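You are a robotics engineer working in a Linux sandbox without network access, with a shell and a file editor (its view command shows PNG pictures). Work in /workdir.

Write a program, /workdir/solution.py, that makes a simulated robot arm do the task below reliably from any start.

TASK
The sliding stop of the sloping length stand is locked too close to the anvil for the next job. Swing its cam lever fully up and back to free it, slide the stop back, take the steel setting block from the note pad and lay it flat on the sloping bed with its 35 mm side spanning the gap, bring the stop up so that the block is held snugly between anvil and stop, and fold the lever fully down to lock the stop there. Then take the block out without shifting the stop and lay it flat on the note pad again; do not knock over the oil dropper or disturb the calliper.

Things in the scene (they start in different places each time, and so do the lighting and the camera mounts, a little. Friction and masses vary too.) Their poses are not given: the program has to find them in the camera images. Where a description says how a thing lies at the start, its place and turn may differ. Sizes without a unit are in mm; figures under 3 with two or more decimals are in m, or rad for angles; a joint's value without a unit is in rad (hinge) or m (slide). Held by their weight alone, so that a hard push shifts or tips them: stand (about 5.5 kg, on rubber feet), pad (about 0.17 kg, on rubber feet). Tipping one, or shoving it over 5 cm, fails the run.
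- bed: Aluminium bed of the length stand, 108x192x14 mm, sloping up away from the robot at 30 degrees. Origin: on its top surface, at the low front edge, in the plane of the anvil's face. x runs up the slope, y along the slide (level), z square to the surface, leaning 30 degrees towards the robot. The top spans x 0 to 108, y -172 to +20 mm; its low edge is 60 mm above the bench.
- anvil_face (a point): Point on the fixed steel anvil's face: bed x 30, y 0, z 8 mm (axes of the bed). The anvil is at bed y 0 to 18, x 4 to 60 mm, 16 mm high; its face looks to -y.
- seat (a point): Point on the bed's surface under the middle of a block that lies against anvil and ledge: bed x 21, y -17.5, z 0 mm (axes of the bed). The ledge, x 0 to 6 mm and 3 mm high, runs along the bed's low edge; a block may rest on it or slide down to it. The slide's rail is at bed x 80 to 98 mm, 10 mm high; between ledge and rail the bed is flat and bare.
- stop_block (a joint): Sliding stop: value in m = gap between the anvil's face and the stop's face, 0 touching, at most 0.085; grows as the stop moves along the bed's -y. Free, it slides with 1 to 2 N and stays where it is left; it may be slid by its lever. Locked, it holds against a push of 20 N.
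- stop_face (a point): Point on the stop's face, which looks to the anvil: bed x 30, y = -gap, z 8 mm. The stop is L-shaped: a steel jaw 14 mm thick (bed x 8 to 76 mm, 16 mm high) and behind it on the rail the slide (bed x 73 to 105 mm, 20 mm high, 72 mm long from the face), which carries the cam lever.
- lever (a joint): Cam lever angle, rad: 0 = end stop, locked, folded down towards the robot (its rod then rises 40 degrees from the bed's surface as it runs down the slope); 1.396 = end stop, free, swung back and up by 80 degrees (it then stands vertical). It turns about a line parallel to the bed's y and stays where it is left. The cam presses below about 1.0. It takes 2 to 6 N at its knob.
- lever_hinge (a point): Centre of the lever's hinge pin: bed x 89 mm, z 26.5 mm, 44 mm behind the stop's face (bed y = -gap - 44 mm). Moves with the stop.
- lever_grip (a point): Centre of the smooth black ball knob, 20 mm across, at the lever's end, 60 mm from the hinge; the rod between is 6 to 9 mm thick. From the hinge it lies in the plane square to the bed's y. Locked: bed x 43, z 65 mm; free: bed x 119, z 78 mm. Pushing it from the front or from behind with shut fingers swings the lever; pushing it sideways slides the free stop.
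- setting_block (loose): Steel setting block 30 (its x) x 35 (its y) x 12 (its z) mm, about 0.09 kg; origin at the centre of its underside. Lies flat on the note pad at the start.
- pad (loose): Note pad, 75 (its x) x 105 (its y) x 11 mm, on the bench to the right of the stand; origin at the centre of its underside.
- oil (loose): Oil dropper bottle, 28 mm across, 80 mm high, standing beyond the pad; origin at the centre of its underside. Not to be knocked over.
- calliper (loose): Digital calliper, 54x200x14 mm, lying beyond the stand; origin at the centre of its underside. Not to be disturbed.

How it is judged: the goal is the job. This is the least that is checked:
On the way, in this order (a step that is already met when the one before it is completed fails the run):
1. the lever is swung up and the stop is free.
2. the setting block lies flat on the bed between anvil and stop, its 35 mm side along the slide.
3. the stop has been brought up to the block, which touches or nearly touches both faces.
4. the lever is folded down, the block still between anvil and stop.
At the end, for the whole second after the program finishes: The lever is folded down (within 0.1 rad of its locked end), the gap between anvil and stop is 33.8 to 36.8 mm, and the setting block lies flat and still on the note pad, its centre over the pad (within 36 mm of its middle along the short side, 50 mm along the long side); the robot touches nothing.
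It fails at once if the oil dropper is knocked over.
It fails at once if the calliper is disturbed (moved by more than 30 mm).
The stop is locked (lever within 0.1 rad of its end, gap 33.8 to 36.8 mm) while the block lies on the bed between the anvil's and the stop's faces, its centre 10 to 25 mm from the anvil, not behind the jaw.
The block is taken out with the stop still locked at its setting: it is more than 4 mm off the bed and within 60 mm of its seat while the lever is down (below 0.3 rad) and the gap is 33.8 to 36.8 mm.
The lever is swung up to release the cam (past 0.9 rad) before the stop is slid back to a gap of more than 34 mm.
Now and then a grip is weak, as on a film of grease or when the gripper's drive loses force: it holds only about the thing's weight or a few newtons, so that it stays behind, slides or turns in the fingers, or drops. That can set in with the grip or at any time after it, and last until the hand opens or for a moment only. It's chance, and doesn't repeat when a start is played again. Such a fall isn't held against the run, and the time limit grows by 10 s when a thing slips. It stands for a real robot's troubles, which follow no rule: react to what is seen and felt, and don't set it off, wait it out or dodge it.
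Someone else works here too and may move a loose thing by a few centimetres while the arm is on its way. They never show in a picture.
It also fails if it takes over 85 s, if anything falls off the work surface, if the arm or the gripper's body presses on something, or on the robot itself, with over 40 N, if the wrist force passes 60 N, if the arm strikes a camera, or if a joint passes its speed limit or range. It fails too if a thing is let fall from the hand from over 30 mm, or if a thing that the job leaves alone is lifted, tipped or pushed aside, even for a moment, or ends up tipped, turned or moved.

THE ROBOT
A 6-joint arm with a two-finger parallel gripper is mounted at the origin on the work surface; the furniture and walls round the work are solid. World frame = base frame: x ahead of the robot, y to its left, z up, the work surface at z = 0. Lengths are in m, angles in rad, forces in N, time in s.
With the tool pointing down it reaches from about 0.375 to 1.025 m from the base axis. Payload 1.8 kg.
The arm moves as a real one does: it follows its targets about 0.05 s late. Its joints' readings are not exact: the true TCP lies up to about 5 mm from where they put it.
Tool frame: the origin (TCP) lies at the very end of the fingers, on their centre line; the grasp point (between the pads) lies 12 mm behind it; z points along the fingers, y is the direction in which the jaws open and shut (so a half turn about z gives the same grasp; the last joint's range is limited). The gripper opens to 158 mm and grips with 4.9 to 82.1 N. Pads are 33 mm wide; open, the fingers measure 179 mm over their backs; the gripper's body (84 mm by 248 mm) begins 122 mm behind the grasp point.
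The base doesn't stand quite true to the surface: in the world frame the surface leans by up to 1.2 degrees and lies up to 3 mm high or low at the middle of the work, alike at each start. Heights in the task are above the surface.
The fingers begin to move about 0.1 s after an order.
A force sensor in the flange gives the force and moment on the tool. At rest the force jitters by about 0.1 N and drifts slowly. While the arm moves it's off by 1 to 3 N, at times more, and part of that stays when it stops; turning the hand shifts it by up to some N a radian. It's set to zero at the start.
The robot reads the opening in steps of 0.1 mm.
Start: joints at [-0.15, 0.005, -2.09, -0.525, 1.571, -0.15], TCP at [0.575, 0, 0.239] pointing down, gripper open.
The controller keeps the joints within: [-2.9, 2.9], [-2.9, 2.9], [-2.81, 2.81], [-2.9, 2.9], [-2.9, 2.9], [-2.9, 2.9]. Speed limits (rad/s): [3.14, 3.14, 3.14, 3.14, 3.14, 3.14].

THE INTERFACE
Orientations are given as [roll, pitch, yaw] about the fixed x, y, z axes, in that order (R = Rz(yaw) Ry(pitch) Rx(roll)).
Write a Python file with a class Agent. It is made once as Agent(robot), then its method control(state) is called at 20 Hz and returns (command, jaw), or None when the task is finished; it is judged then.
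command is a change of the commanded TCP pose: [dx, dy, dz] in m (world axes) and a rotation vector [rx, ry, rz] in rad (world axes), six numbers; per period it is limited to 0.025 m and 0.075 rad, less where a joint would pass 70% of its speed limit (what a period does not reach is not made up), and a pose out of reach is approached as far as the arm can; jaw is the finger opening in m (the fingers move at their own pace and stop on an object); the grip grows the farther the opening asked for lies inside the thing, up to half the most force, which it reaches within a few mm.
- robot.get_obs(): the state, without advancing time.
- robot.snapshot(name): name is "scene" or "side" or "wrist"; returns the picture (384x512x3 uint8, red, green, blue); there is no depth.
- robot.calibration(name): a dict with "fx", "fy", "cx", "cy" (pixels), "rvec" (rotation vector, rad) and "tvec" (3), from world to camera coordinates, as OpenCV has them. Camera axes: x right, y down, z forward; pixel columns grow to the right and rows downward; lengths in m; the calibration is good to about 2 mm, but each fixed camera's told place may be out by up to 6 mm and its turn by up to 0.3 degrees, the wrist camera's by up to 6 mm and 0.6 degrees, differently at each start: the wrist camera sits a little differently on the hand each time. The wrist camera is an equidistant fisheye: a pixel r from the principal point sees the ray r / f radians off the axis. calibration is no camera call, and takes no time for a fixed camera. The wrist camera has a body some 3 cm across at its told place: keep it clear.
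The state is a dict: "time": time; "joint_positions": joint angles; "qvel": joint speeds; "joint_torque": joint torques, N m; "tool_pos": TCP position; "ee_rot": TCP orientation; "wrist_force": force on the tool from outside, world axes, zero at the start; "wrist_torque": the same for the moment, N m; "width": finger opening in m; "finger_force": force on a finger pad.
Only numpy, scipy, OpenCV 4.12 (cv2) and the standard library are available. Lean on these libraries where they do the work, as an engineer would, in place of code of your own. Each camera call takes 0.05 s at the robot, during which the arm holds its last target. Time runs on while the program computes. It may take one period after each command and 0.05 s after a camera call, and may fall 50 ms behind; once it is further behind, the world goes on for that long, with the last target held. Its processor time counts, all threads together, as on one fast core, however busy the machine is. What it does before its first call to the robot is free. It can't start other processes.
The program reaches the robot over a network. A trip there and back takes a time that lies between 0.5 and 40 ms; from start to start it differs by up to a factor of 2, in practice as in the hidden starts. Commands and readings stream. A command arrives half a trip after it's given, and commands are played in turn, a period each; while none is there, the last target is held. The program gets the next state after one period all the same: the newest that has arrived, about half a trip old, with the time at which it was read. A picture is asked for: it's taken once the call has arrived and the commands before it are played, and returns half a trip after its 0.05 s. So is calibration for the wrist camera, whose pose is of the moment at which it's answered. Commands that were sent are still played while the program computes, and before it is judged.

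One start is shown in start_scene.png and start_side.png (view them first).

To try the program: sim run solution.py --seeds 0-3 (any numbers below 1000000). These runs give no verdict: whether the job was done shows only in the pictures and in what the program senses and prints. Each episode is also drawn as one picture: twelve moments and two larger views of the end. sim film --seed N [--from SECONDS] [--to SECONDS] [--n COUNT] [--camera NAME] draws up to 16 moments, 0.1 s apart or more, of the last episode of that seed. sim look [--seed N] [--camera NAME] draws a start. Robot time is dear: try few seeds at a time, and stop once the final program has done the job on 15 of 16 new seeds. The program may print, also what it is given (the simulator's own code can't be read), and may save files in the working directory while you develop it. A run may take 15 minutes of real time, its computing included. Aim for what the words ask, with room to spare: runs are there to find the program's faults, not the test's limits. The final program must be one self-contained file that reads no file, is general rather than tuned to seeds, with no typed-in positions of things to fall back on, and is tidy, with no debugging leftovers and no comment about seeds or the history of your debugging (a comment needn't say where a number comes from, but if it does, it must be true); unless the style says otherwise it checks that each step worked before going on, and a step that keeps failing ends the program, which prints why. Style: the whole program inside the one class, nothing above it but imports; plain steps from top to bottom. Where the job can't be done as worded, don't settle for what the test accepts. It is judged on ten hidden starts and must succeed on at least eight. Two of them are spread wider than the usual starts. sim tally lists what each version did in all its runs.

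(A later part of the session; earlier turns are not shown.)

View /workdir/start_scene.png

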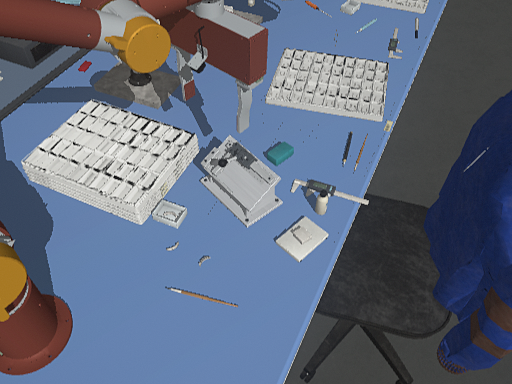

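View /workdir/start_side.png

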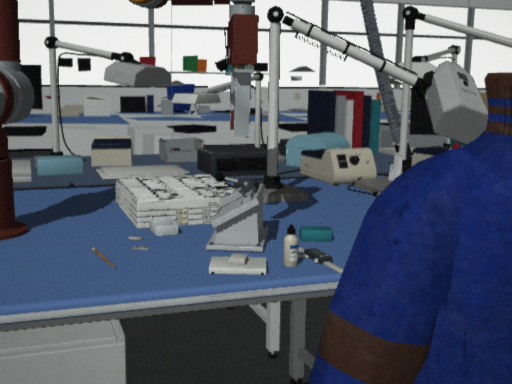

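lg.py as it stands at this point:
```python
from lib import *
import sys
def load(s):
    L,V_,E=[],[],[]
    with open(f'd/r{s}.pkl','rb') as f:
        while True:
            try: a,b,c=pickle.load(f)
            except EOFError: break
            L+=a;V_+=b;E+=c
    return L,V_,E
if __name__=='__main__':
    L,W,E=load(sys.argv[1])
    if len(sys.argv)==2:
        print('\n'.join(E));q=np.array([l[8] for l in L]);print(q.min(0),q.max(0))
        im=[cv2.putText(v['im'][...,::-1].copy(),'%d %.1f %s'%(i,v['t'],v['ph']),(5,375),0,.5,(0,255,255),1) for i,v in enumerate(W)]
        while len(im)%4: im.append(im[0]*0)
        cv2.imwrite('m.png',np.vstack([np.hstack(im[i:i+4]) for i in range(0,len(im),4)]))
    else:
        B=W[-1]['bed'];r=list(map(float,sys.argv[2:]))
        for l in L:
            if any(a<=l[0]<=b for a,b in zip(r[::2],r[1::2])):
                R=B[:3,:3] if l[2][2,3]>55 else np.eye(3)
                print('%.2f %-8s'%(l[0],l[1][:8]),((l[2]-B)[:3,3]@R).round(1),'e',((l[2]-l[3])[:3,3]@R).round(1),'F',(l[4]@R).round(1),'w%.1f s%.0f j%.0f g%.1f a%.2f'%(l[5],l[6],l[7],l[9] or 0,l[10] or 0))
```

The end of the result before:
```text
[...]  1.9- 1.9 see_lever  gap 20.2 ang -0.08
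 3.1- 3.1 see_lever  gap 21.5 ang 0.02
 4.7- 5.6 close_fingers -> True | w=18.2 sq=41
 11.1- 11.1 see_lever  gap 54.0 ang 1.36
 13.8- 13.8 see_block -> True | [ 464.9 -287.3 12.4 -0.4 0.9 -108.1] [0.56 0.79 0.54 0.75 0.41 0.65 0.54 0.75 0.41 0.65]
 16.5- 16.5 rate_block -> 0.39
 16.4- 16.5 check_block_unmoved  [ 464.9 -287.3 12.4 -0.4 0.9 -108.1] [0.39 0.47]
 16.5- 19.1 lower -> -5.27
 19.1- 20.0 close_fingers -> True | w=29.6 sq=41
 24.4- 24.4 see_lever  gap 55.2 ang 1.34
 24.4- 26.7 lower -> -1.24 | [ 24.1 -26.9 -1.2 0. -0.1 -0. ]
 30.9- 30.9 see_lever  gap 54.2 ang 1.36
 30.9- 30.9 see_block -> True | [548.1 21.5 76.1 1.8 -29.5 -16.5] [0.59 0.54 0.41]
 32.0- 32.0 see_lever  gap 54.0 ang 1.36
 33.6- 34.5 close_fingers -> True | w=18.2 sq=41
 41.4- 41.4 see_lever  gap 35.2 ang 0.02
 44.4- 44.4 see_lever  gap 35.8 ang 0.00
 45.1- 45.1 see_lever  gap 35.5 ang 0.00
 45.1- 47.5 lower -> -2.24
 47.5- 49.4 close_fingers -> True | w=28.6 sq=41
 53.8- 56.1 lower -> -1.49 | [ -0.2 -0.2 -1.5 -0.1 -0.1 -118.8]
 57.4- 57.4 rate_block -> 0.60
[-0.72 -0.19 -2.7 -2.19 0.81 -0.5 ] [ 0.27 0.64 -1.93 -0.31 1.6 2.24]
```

View /workdir/v20.png

View /workdir/v4.png

```bash
cd /workdir; python3 lg.py 20 | grep -E "refine|move|oil"; python3 lg.py 4 | grep -E "oil|refine"; python3 lg.py 4 19.4 25.4 | awk 'NR%6==0';python3 lg.py 4 33.6 37.2 | awk 'NR%2==0'; python3 lg.py 23 48.2 48.8; sim tally | tail -3
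```

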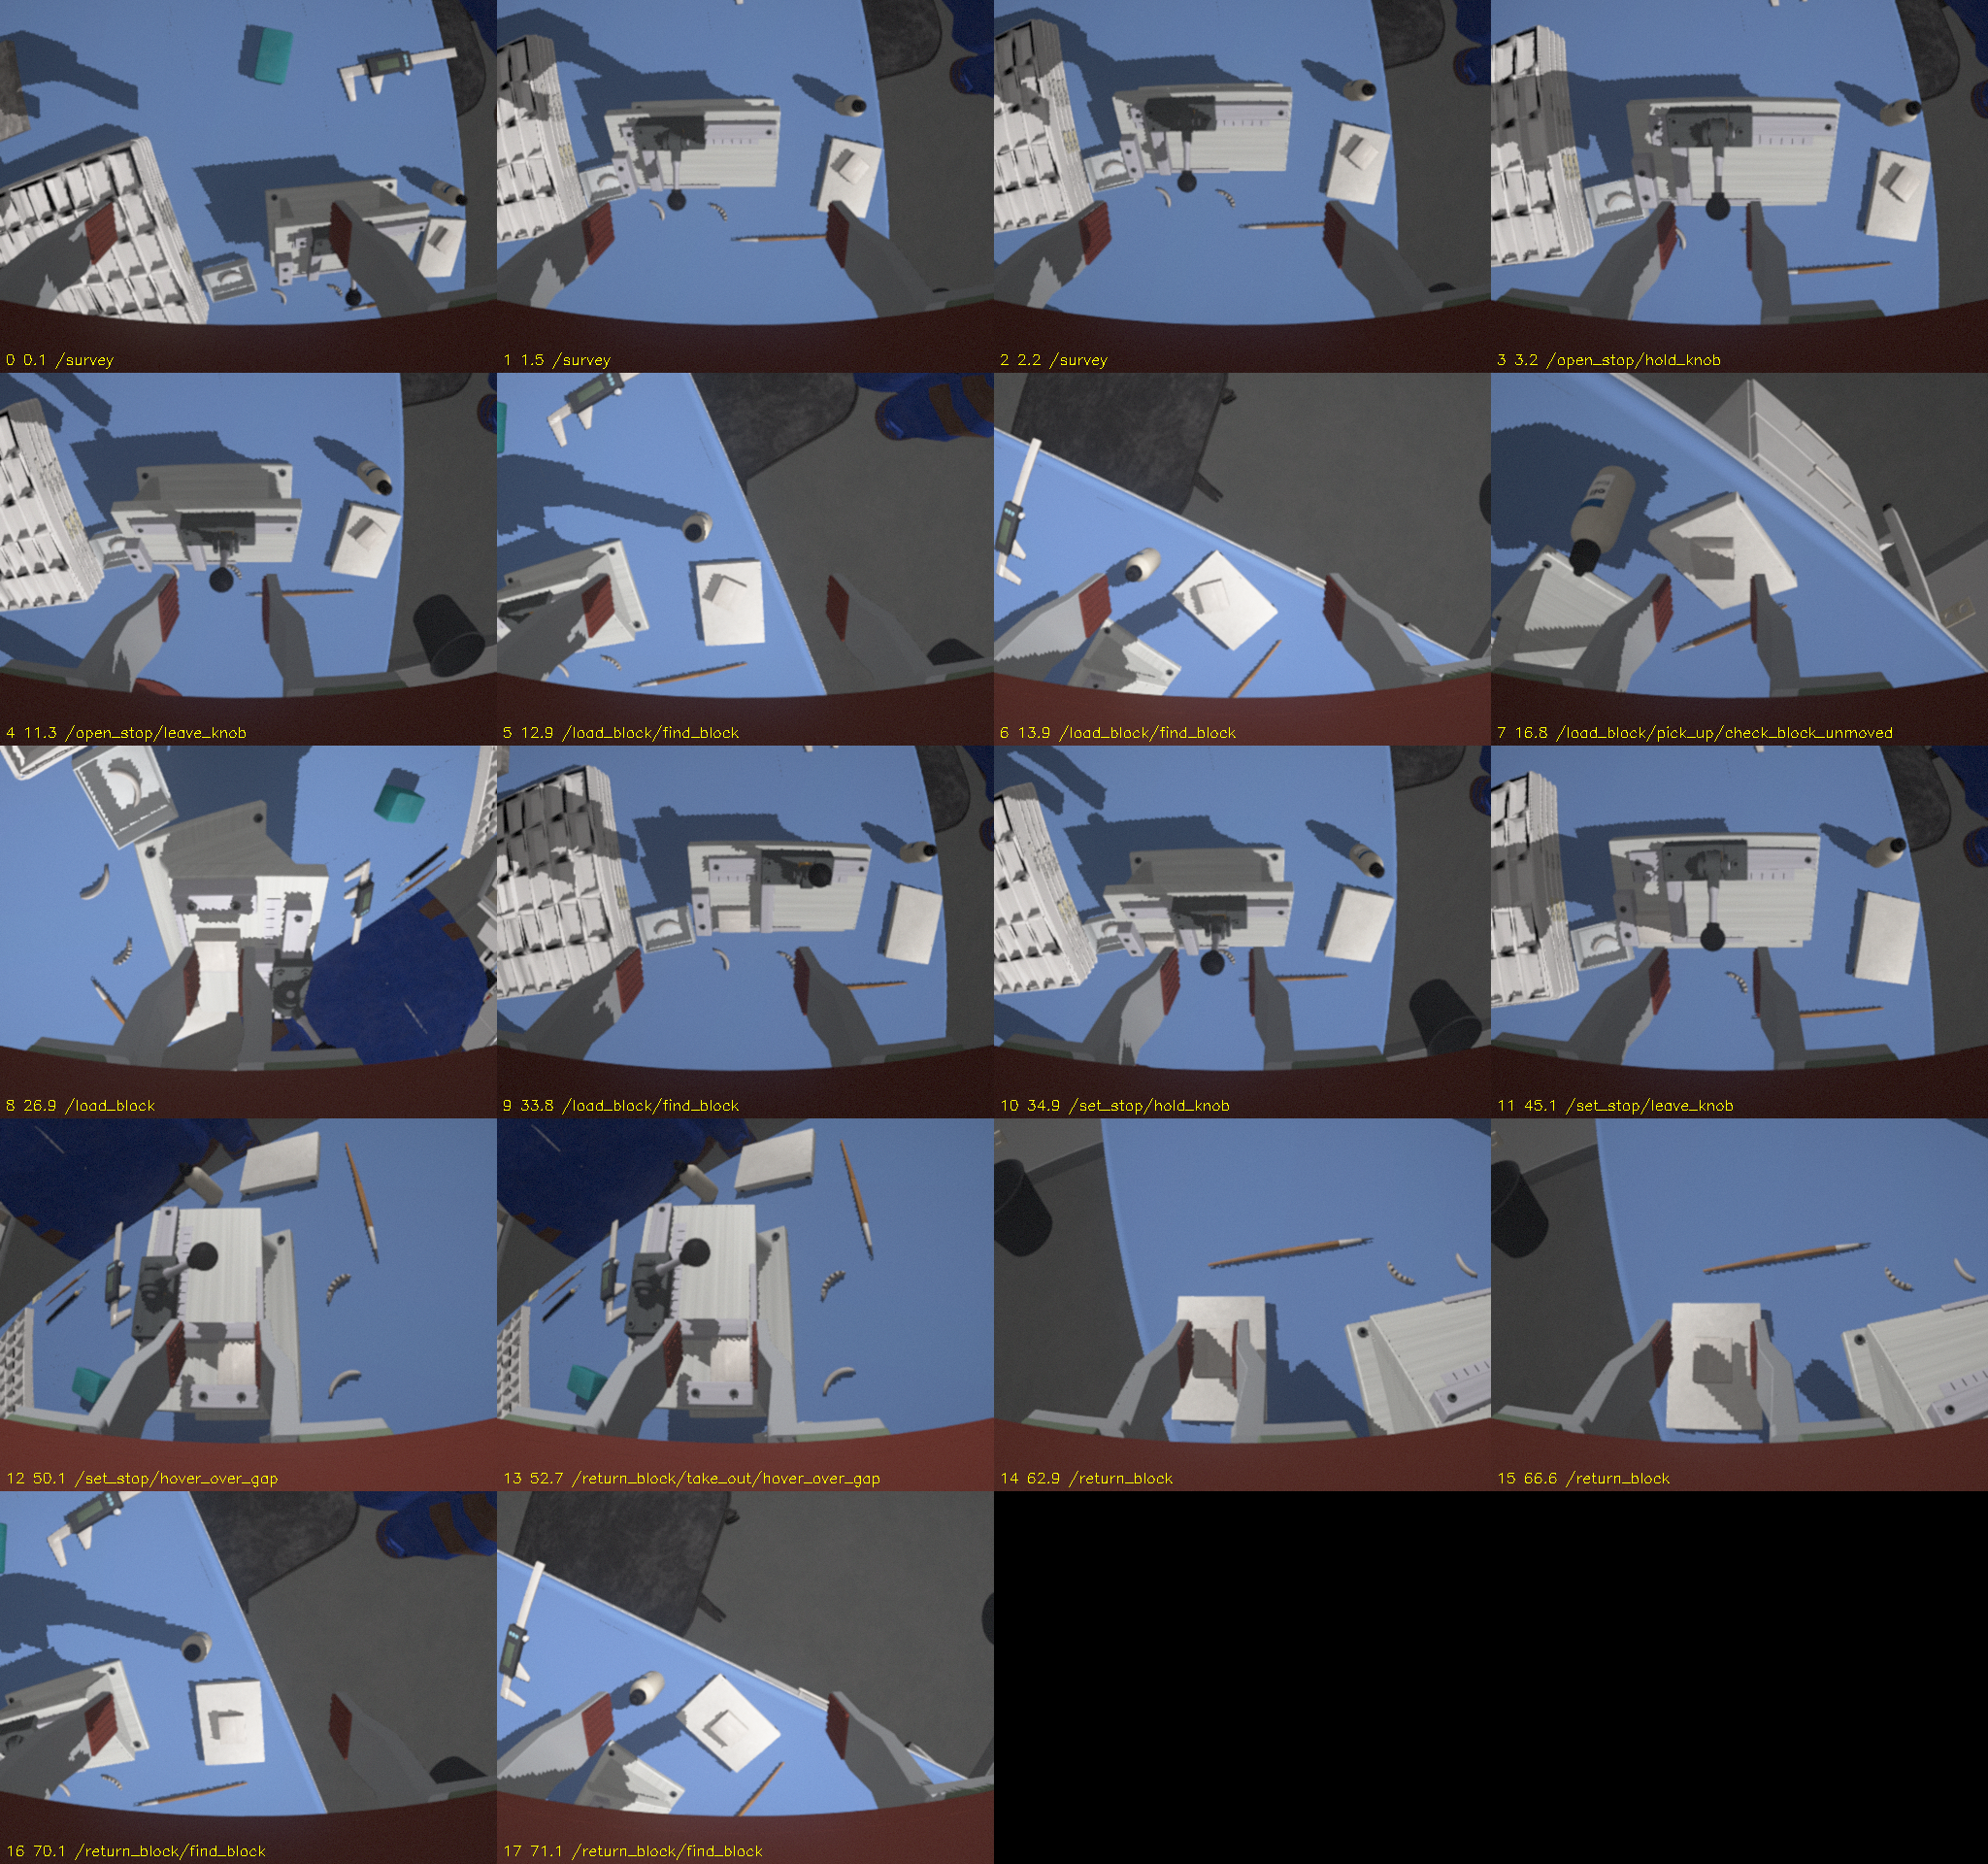

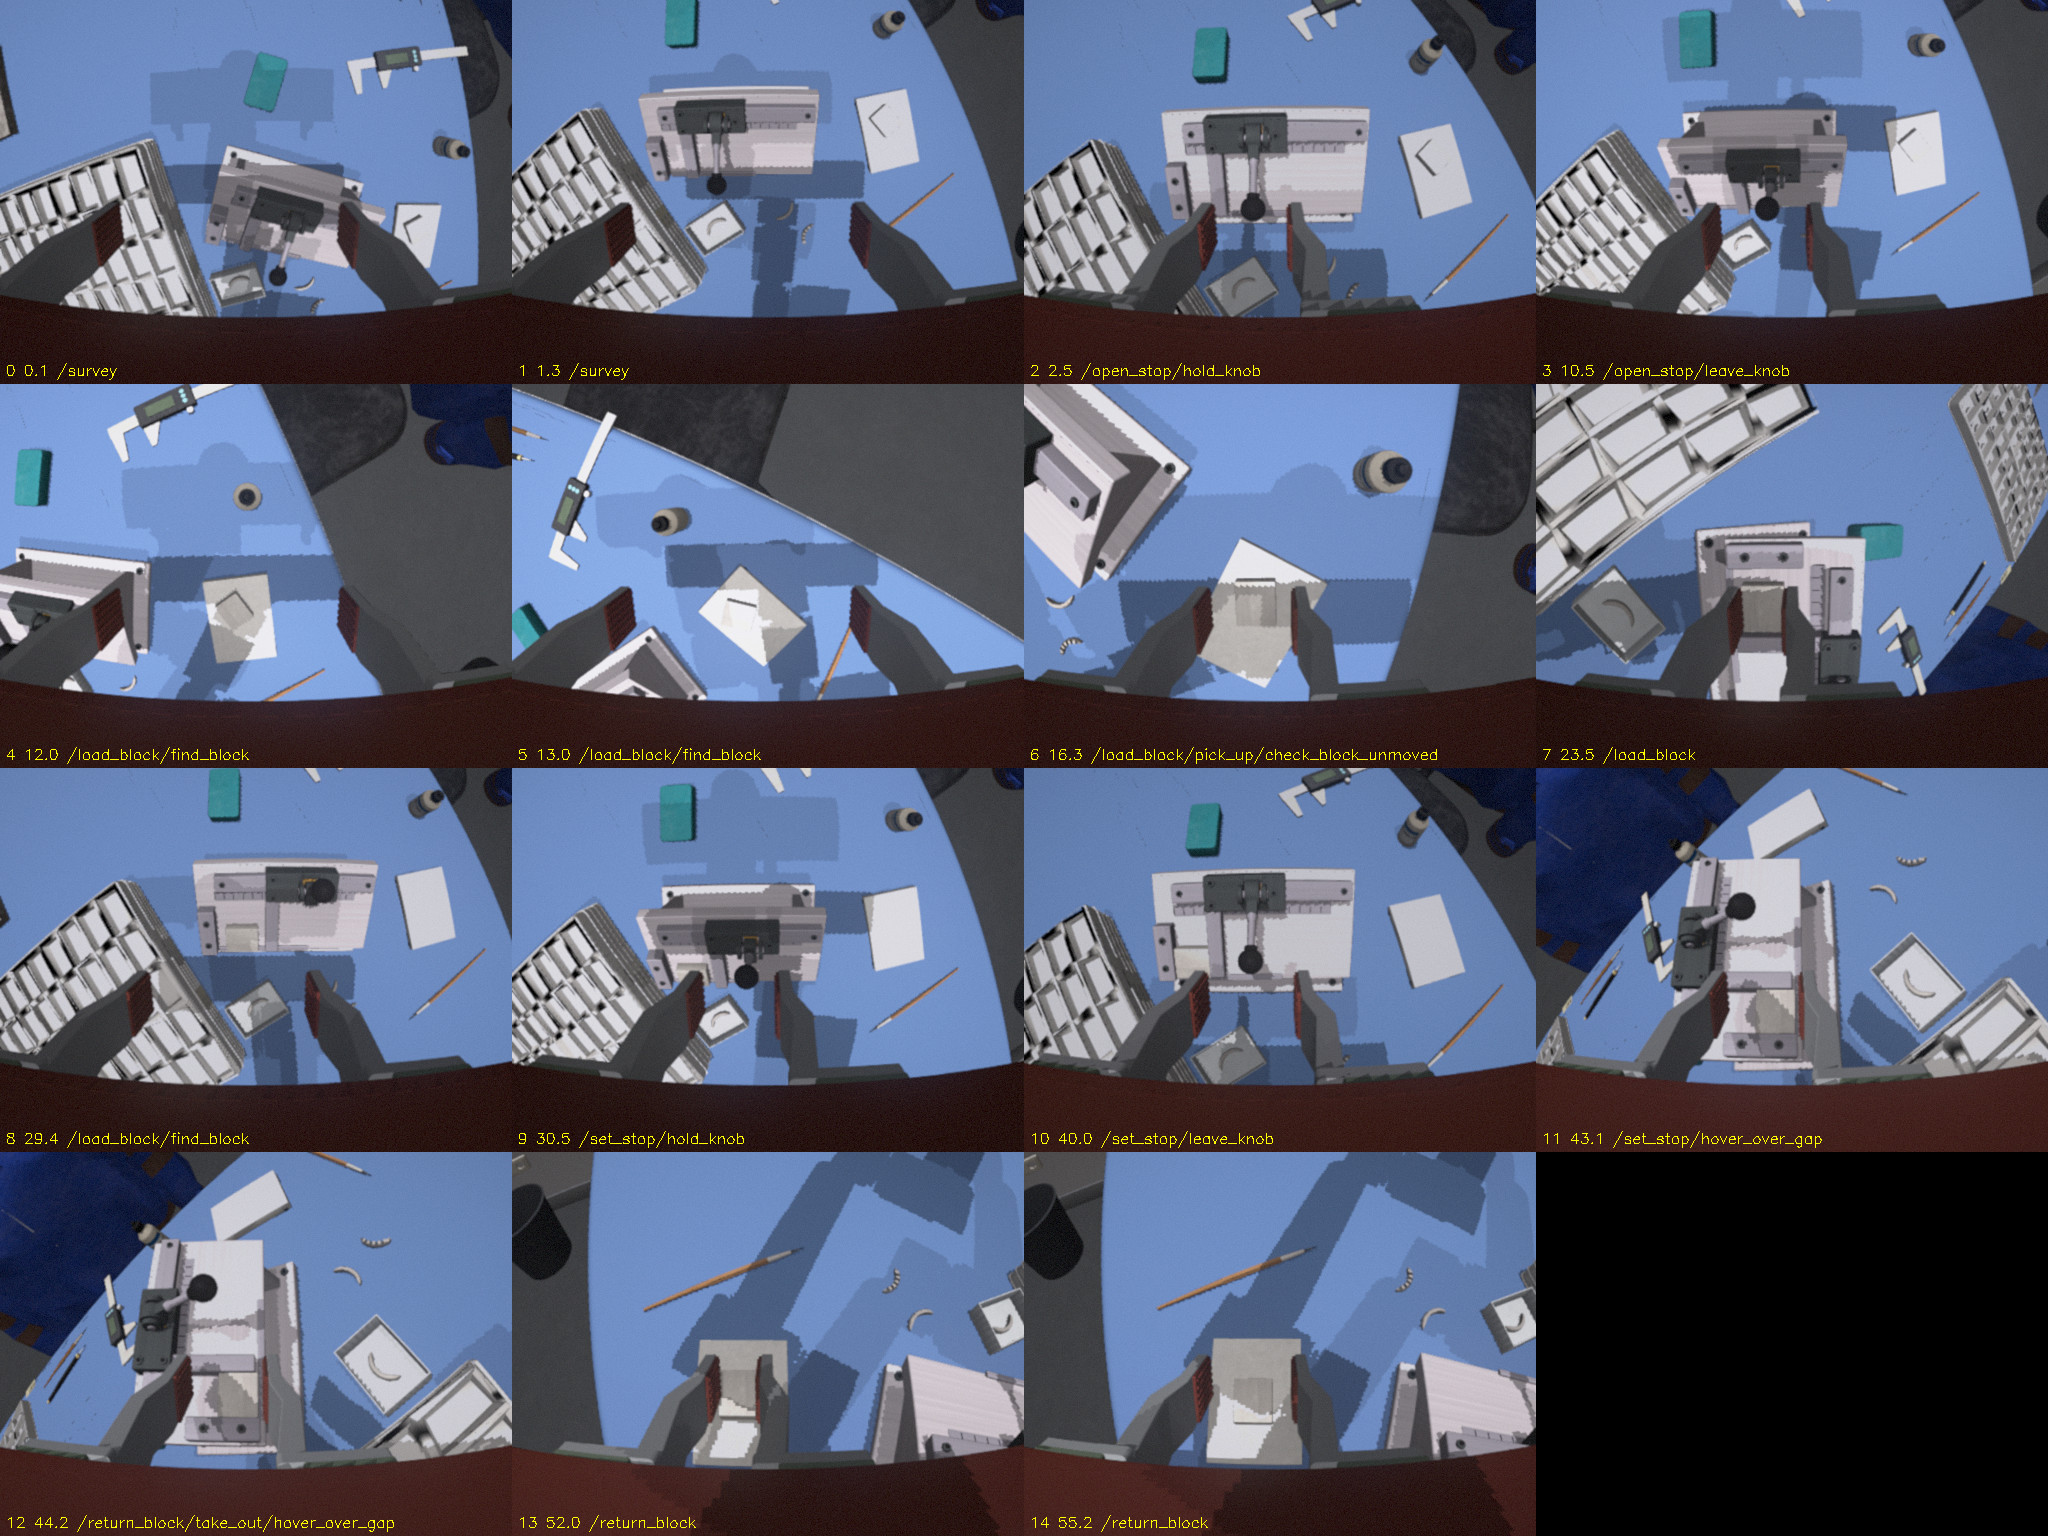

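```text
  0.1-  0.1   refine_stand -> True | [428.4 -74.1  64.8   1.5 -30.    4.2]
  0.1-  1.4   move -> None
  1.5-  1.5   refine_stand -> False | [428.4 -74.1  64.8   1.5 -30.    4.2]
  1.5-  1.5   refine_stand -> True | [409.5 -61.   65.7   1.5 -29.9   4.1]
  0.0-  1.5  survey -> EXC the stand has been moved
  1.5-  2.1   move -> None
  2.2-  2.2   refine_stand -> True | [409.5 -60.3  65.7   1.5 -29.9   4.2]
  2.2-  3.1     move -> None
  3.2-  3.2    refine_stand -> True | [409.4 -61.4  65.5   1.6 -29.8   4.1]
  3.2-  4.8    move -> None
 10.7- 11.2    move -> None
 11.3- 11.3    refine_stand -> True | [410.1 -60.   65.8   1.3 -29.8   4.2]
 11.3- 12.9     move -> None
 12.9- 13.9     move -> None
 13.9- 13.9    see_oil -> None | [ 534.4 -318.6   -0.9    0.     0.     0. ]
 13.9- 16.7    move -> None
 16.7- 16.8    check_block_unmoved -> None | [ 452.2 -342.6   10.    -0.9    1.  -123.9] [0.27 0.29]
 20.2- 20.9    move -> None
 25.9- 26.5     move -> None
 20.9- 26.9    move -> None
 26.9- 26.9   refine_stand -> True | [410.1 -61.6  63.3   1.4 -30.    4.1]
 26.9- 27.5     move -> None
 29.9- 30.5    move -> None
 30.5- 31.9     move -> None
 31.9- 33.7     move -> None
 33.8- 33.8    refine_stand -> True | [408.4 -60.9  64.9   1.4 -30.    4.2]
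 33.8- 34.8     move -> None
 34.9- 34.9    refine_stand -> True | [409.6 -60.1  65.5   1.3 -29.9   4.2]
 36.8- 37.4     move -> None
 34.9- 37.8    move -> None
 44.4- 45.0    move -> None
 45.1- 45.1    refine_stand -> True | [410.6 -61.4  66.4   1.3 -29.9   4.4]
 48.9- 49.7     move -> None
 45.1- 50.1    move -> None
 50.1- 50.1    refine_stand -> True | [411.2 -60.1  60.8   1.4 -30.    4.4]
 51.7- 52.2      move -> None
 50.1- 52.6     move -> None
 52.7- 52.7     refine_stand -> True | [410.9 -60.2  61.1   1.4 -30.2   4.4]
 52.7- 53.3      move -> None
 61.8- 62.5     move -> None
 57.1- 62.9    move -> None
 62.9- 63.4     move -> None
 65.9- 66.5    move -> None
 66.6- 67.3     move -> None
 67.3- 70.0     move -> None
 70.1- 71.0     move -> None
 71.1- 71.1    see_oil -> None | [ 533.4 -318.5   -0.9    0.     0.     0. ]
  0.1-  0.1   refine_stand -> True | [490.6  26.4  66.5   1.  -29.4 -16.3]
  1.3-  1.3   refine_stand -> True | [492.2  25.6  66.9   1.1 -29.4 -16.4]
  2.5-  2.5    refine_stand -> True | [491.3  25.9  65.5   1.1 -29.4 -16.4]
 10.5- 10.5    refine_stand -> True | [492.4  26.1  67.2   1.1 -29.4 -16.5]
 13.0- 13.0    see_oil -> None | [ 606.7 -295.5    1.7    0.     0.     0. ]
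 23.5- 23.5   refine_stand -> True | [491.7  24.4  64.8   1.1 -29.5 -16.5]
 29.4- 29.4    refine_stand -> True | [490.6  26.6  65.7   1.2 -29.5 -16.4]
 30.5- 30.5    refine_stand -> True | [492.   24.9  66.7   1.1 -29.5 -16.5]
 40.0- 40.0    refine_stand -> True | [492.4  26.3  66.4   1.1 -29.4 -16.4]
 43.1- 43.1    refine_stand -> True | [493.7  25.6  62.1   1.3 -29.6 -16.5]
 44.2- 44.2     refine_stand -> True | [493.8  25.5  62.1   1.4 -29.7 -16.6]
19.67 move     [ -12.5 -282.2  -42.6] e [-1.4  1.2 -7. ] F [ 2.2 -1.1 -0.9] w29.6 s41 j20 g54.0 a1.36
19.97 move     [ -10.8 -283.5  -26.8] e [ 0.4 -0.  -1.1] F [ 1.8 -0.4 -1. ] w29.6 s41 j20 g54.0 a1.36
20.27 move     [ -11.6 -283.   -24.8] e [ 9.3 -5.1 -8.4] F [ 3.7 -1.6 -3.6] w29.6 s41 j20 g54.0 a1.36
20.57 move     [  29.1 -263.3    8. ] e [ 12.9  -5.9 -28.4] F [ 1.3 -0.4 -2.4] w28.8 s41 j20 g54.0 a1.36
20.87 move     [   3.5 -242.9   84.4] e [  8.  -21.7 -10.6] F [ 0.1 -2.2 -0.8] w28.8 s41 j20 g54.0 a1.36
21.17 move     [  -0.8 -171.3  101. ] e [  2.8 -33.4   0.9] F [ 0.8 -1.3 -2.5] w28.8 s41 j20 g54.0 a1.36
21.47 move     [ -1.9 -85.1 103.9] e [ -0.1 -32.3   0.9] F [ 4.5 -0.1 -3. ] w28.8 s41 j20 g54.0 a1.36
21.77 move     [ 10.9 -22.   91.8] e [-17.4  -4.5  19.2] F [ 2.7  2.3 -2.2] w28.8 s41 j20 g54.0 a1.36
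22.07 move     [ 47.7 -19.2  54.8] e [8.6 1.5 7.3] F [ 6.6  0.4 -3.4] w28.8 s41 j20 g54.0 a1.36
22.37 move     [ 41.8 -24.3  42.6] e [ 7.1 -0.3  5.4] F [ 4.8  1.1 -2.8] w28.8 s41 j20 g54.0 a1.36
22.67 move     [ 38.4 -27.3  31.4] e [ 6.8 -1.   1.4] F [ 2.9  0.3 -2.2] w28.8 s41 j20 g54.0 a1.36
22.97 move     [ 36.6 -27.8  28.4] e [ 5.3 -1.3 -0.9] F [ 4.3 -0.1 -1.3] w28.8 s41 j20 g54.0 a1.36
23.27 move     [ 32.9 -26.6  29.4] e [1.5 0.  0. ] F [ 3.5 -0.1 -1.4] w28.8 s41 j20 g54.0 a1.36
23.68 move     [ 30.2 -26.5  28.9] e [3.2 1.2 0.7] F [ 3.7 -0.3 -0.7] w28.8 s41 j20 g73.2 a1.36
23.98 move     [ 22.3 -27.4  26.5] e [-1.7  1.1 -0.9] F [ 2.3  0.1 -2.2] w28.8 s41 j20 g73.2 a1.36
24.28 lower    [ 22.  -27.9  25.7] e [-2.   0.6  2.5] F [ 3.4  0.8 -1.9] w28.8 s41 j20 g73.2 a1.36
24.58 lower    [ 22.9 -28.7  18.5] e [-1.1 -0.1  1.8] F [ 2.7  0.7 -1.7] w28.8 s41 j20 g73.2 a1.36
24.88 lower    [ 23.5 -28.7  12.4] e [-0.4 -0.1  0.7] F [ 2.9 -0.2 -2.1] w28.8 s41 j20 g73.2 a1.36
25.18 put_down [ 24.1 -28.6  11.9] e [ 0.1 -0.  -0.9] F [1.7 0.5 7.1] w28.8 s41 j28 g73.2 a1.36
33.67 slide_st [113.4 -88.7  73. ] e [-1.2 -3.4  0.1] F [ 1.6 -0.5 -2.5] w18.2 s41 j10 g53.8 a1.36
33.77 slide_st [113.4 -86.3  73. ] e [-1.3 -3.   0.2] F [ 1.1 -0.   0.9] w18.2 s41 j10 g53.8 a1.36
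33.88 slide_st [113.6 -83.7  72.8] e [-1.  -1.2  0. ] F [-0.2 -0.2  1.5] w18.2 s41 j10 g53.8 a1.36
33.98 slide_st [113.9 -82.6  72.7] e [-0.8 -0.9 -0.2] F [-0.5 -0.5  2.6] w18.2 s41 j10 g53.8 a1.36
34.08 slide_st [114.1 -81.9  72.6] e [-0.6 -1.  -0.3] F [-0.7 -0.6  2.1] w18.2 s41 j10 g53.8 a1.36
34.17 slide_st [114.2 -80.9  72.5] e [-0.5 -0.8 -0.4] F [-0.3 -0.9  2.5] w18.2 s41 j10 g53.8 a1.36
34.27 slide_st [114.2 -80.1  72.4] e [-0.5 -0.9 -0.5] F [-0.5 -0.5  2.3] w18.2 s41 j10 g53.8 a1.36
34.38 slide_st [114.2 -79.3  72.5] e [-0.4 -0.8 -0.4] F [-0.6 -0.7  2. ] w18.2 s41 j10 g53.8 a1.36
34.48 slide_st [114.3 -78.7  72.4] e [-0.4 -1.  -0.5] F [-1.5 -0.8  2. ] w18.2 s41 j10 g53.8 a1.36
34.58 slide_st [114.3 -78.5  72.4] e [-0.4 -1.7 -0.5] F [-1.  -1.8  1.9] w18.2 s41 j10 g53.8 a1.36
34.67 slide_st [114.3 -78.5  72.4] e [-0.4 -2.4 -0.5] F [-1.  -3.1  1.7] w18.2 s41 j10 g53.8 a1.36
34.77 slide_st [114.3 -78.3  72.4] e [-0.4 -3.1 -0.5] F [-1.5 -4.6  1.6] w18.2 s41 j10 g53.8 a1.36
34.88 slide_st [114.3 -78.2  72.4] e [-0.3 -3.8 -0.5] F [-1.3 -5.9  1.4] w18.2 s41 j10 g53.8 a1.36
34.98 swing_le [114.4 -78.1  72.4] e [-0.1 -3.9 -0.7] F [-1.2 -6.8  1.1] w18.2 s41 j10 g53.8 a1.36
35.08 swing_le [114.3 -78.1  72.4] e [ 1.1 -3.5 -1.4] F [-0.8 -7.2  1.3] w18.2 s41 j10 g53.8 a1.36
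35.17 swing_le [114.9 -78.1  72.1] e [ 3.9 -3.2 -2.9] F [ 0.1 -6.8  1.5] w18.2 s41 j10 g53.8 a1.36
35.27 swing_le [113.6 -78.1  72.9] e [ 5.5 -2.8 -3.8] F [ 1.3 -7.7 -2.4] w18.2 s41 j10 g53.8 a1.36
35.38 swing_le [110.3 -78.1  74.5] e [ 5.2 -2.3 -3.6] F [ 1.4 -8.2 -4.1] w18.2 s41 j10 g53.8 a1.36
35.48 swing_le [106.9 -78.1  76. ] e [ 5.  -2.  -3.3] F [ 0.7 -6.8 -7.4] w18.2 s41 j10 g53.8 a1.36
35.58 swing_le [103.7 -78.2  77.2] e [ 5.1 -1.7 -2.9] F [ 0.8 -6.9 -7.9] w18.2 s41 j10 g53.8 a1.36
35.67 swing_le [100.5 -78.2  78.2] e [ 5.3 -1.3 -2.6] F [ 1.6 -6.6 -8.2] w18.2 s41 j10 g53.8 a1.36
35.77 swing_le [ 97.4 -78.2  78.9] e [ 5.5 -1.  -2.2] F [ 2.3 -6.8 -7.9] w18.2 s41 j10 g53.8 a1.36
35.88 swing_le [ 94.3 -78.2  79.5] e [ 5.9 -0.5 -1.8] F [ 2.2 -8.2 -8.6] w18.2 s41 j10 g53.8 a1.36
35.98 swing_le [ 91.5 -78.3  79.9] e [ 6.4 -0.2 -1.3] F [ 3.3 -7.7 -8.2] w18.2 s41 j10 g53.8 a1.36
36.08 swing_le [ 88.7 -78.4  80.2] e [ 7.1  0.  -0.9] F [ 3.9 -6.1 -7.4] w18.2 s41 j10 g53.8 a1.36
36.17 swing_le [ 86.2 -78.5  80.3] e [ 7.9  0.2 -0.5] F [ 4.3 -6.8 -7.2] w18.2 s41 j10 g53.8 a1.36
36.27 swing_le [ 83.6 -78.5  80.3] e [ 8.8  0.4 -0.1] F [ 5.5 -6.1 -5.4] w18.2 s41 j10 g53.8 a1.36
36.38 swing_le [ 81.1 -78.6  80.1] e [9.6 0.6 0.3] F [ 5.8 -5.7 -5. ] w18.2 s41 j10 g53.8 a1.36
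36.48 swing_le [ 78.5 -78.6  79.9] e [10.3  0.7  0.7] F [ 5.9 -5.5 -3.4] w18.2 s41 j10 g53.8 a1.36
36.58 swing_le [ 75.9 -78.7  79.5] e [11.1  0.8  1.1] F [ 5.7 -5.5 -2.6] w18.2 s41 j10 g53.8 a1.36
36.67 swing_le [ 73.2 -78.7  79. ] e [11.6  0.9  1.6] F [ 6.3 -5.5 -5. ] w18.2 s41 j10 g53.8 a1.36
36.77 swing_le [ 70.3 -78.7  78.6] e [11.9  0.9  2.8] F [  7.5  -5.2 -12.7] w18.2 s41 j10 g53.8 a1.36
36.88 swing_le [ 69.2 -78.8  78.2] e [13.7  1.   4.2] F [  7.8  -5.4 -11.4] w18.2 s41 j10 g53.8 a1.36
36.98 swing_le [ 68.2 -78.8  77.4] e [16.   1.   4.6] F [ 6.7 -4.8  4.4] w18.2 s41 j10 g53.8 a1.36
37.08 swing_le [ 64.5 -78.9  76. ] e [15.5  1.   4.5] F [ 3.8 -4.8  1.9] w18.2 s41 j10 g53.8 a1.36
37.17 swing_le [ 61.8 -78.9  74.9] e [15.9  1.7  4.8] F [ 5.1 -5.   4.3] w18.2 s41 j10 g53.8 a1.36
48.22 close_fi [ 21.1 -28.4  15.3] e [-0.4 -0.8 -0.8] F [-2.4 -7.5  6.1] w29.8 s9 j20 g35.5 a0.00
48.27 close_fi [ 21.1 -28.4  15.3] e [-0.4 -0.8 -0.8] F [-2.7 -7.2  6.2] w29.1 s30 j20 g35.5 a0.00
48.32 close_fi [ 21.1 -28.4  15.3] e [-0.4 -0.8 -0.8] F [-2.8 -7.6  6. ] w28.7 s41 j20 g35.5 a0.00
48.37 close_fi [ 21.  -28.4  15.3] e [-0.5 -0.8 -0.8] F [-2.  -8.2  4.6] w28.8 s31 j20 g35.5 a0.00
48.42 close_fi [ 21.  -28.3  15.4] e [-0.5 -0.7 -0.7] F [-2.5 -8.3  4.9] w29.6 s8 j20 g35.5 a0.00
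48.47 close_fi [ 21.  -28.2  15.5] e [-0.5 -0.6 -0.6] F [-2.7 -7.9  5.4] w29.8 s7 j36 g35.5 a0.00
48.52 close_fi [ 21.1 -28.1  15.5] e [-0.4 -0.5 -0.6] F [-2.5 -8.2  5.5] w29.8 s7 j36 g35.5 a0.00
48.57 close_fi [ 21.1 -28.   15.6] e [-0.4 -0.4 -0.6] F [-1.9 -7.9  5. ] w29.8 s7 j36 g35.5 a0.00
48.62 close_fi [ 21.2 -27.7  15.6] e [-0.3 -0.1 -0.5] F [-1.9 -7.8  5.5] w32.9 s0 j36 g35.5 a0.00
48.67 close_fi [ 21.3 -27.5  15.7] e [-0.2  0.  -0.4] F [-1.6 -7.5  5.6] w34.9 s0 j36 g35.5 a0.00
48.72 close_fi [ 21.1 -27.6  15.6] e [-0.4 -0.  -0.5] F [-2.1 -7.5  5.4] w35.6 s0 j35 g35.5 a0.00
48.77 close_fi [ 21.  -27.5  15.6] e [-0.5  0.  -0.5] F [-2.2 -7.6  5.6] w35.9 s0 j34 g35.5 a0.00
version 8, dbg.py: 3 runs, on seeds 6,20-21; peak wrist force 20 N, highest fall 0 mm, largest shift of a thing to be left alone 0 mm
version 9, dbg.py: 3 runs, on seeds 4,20,23; peak wrist force 22 N, highest fall 0 mm, largest shift of a thing to be left alone 0 mm
The program as it stands hasn't run.
```

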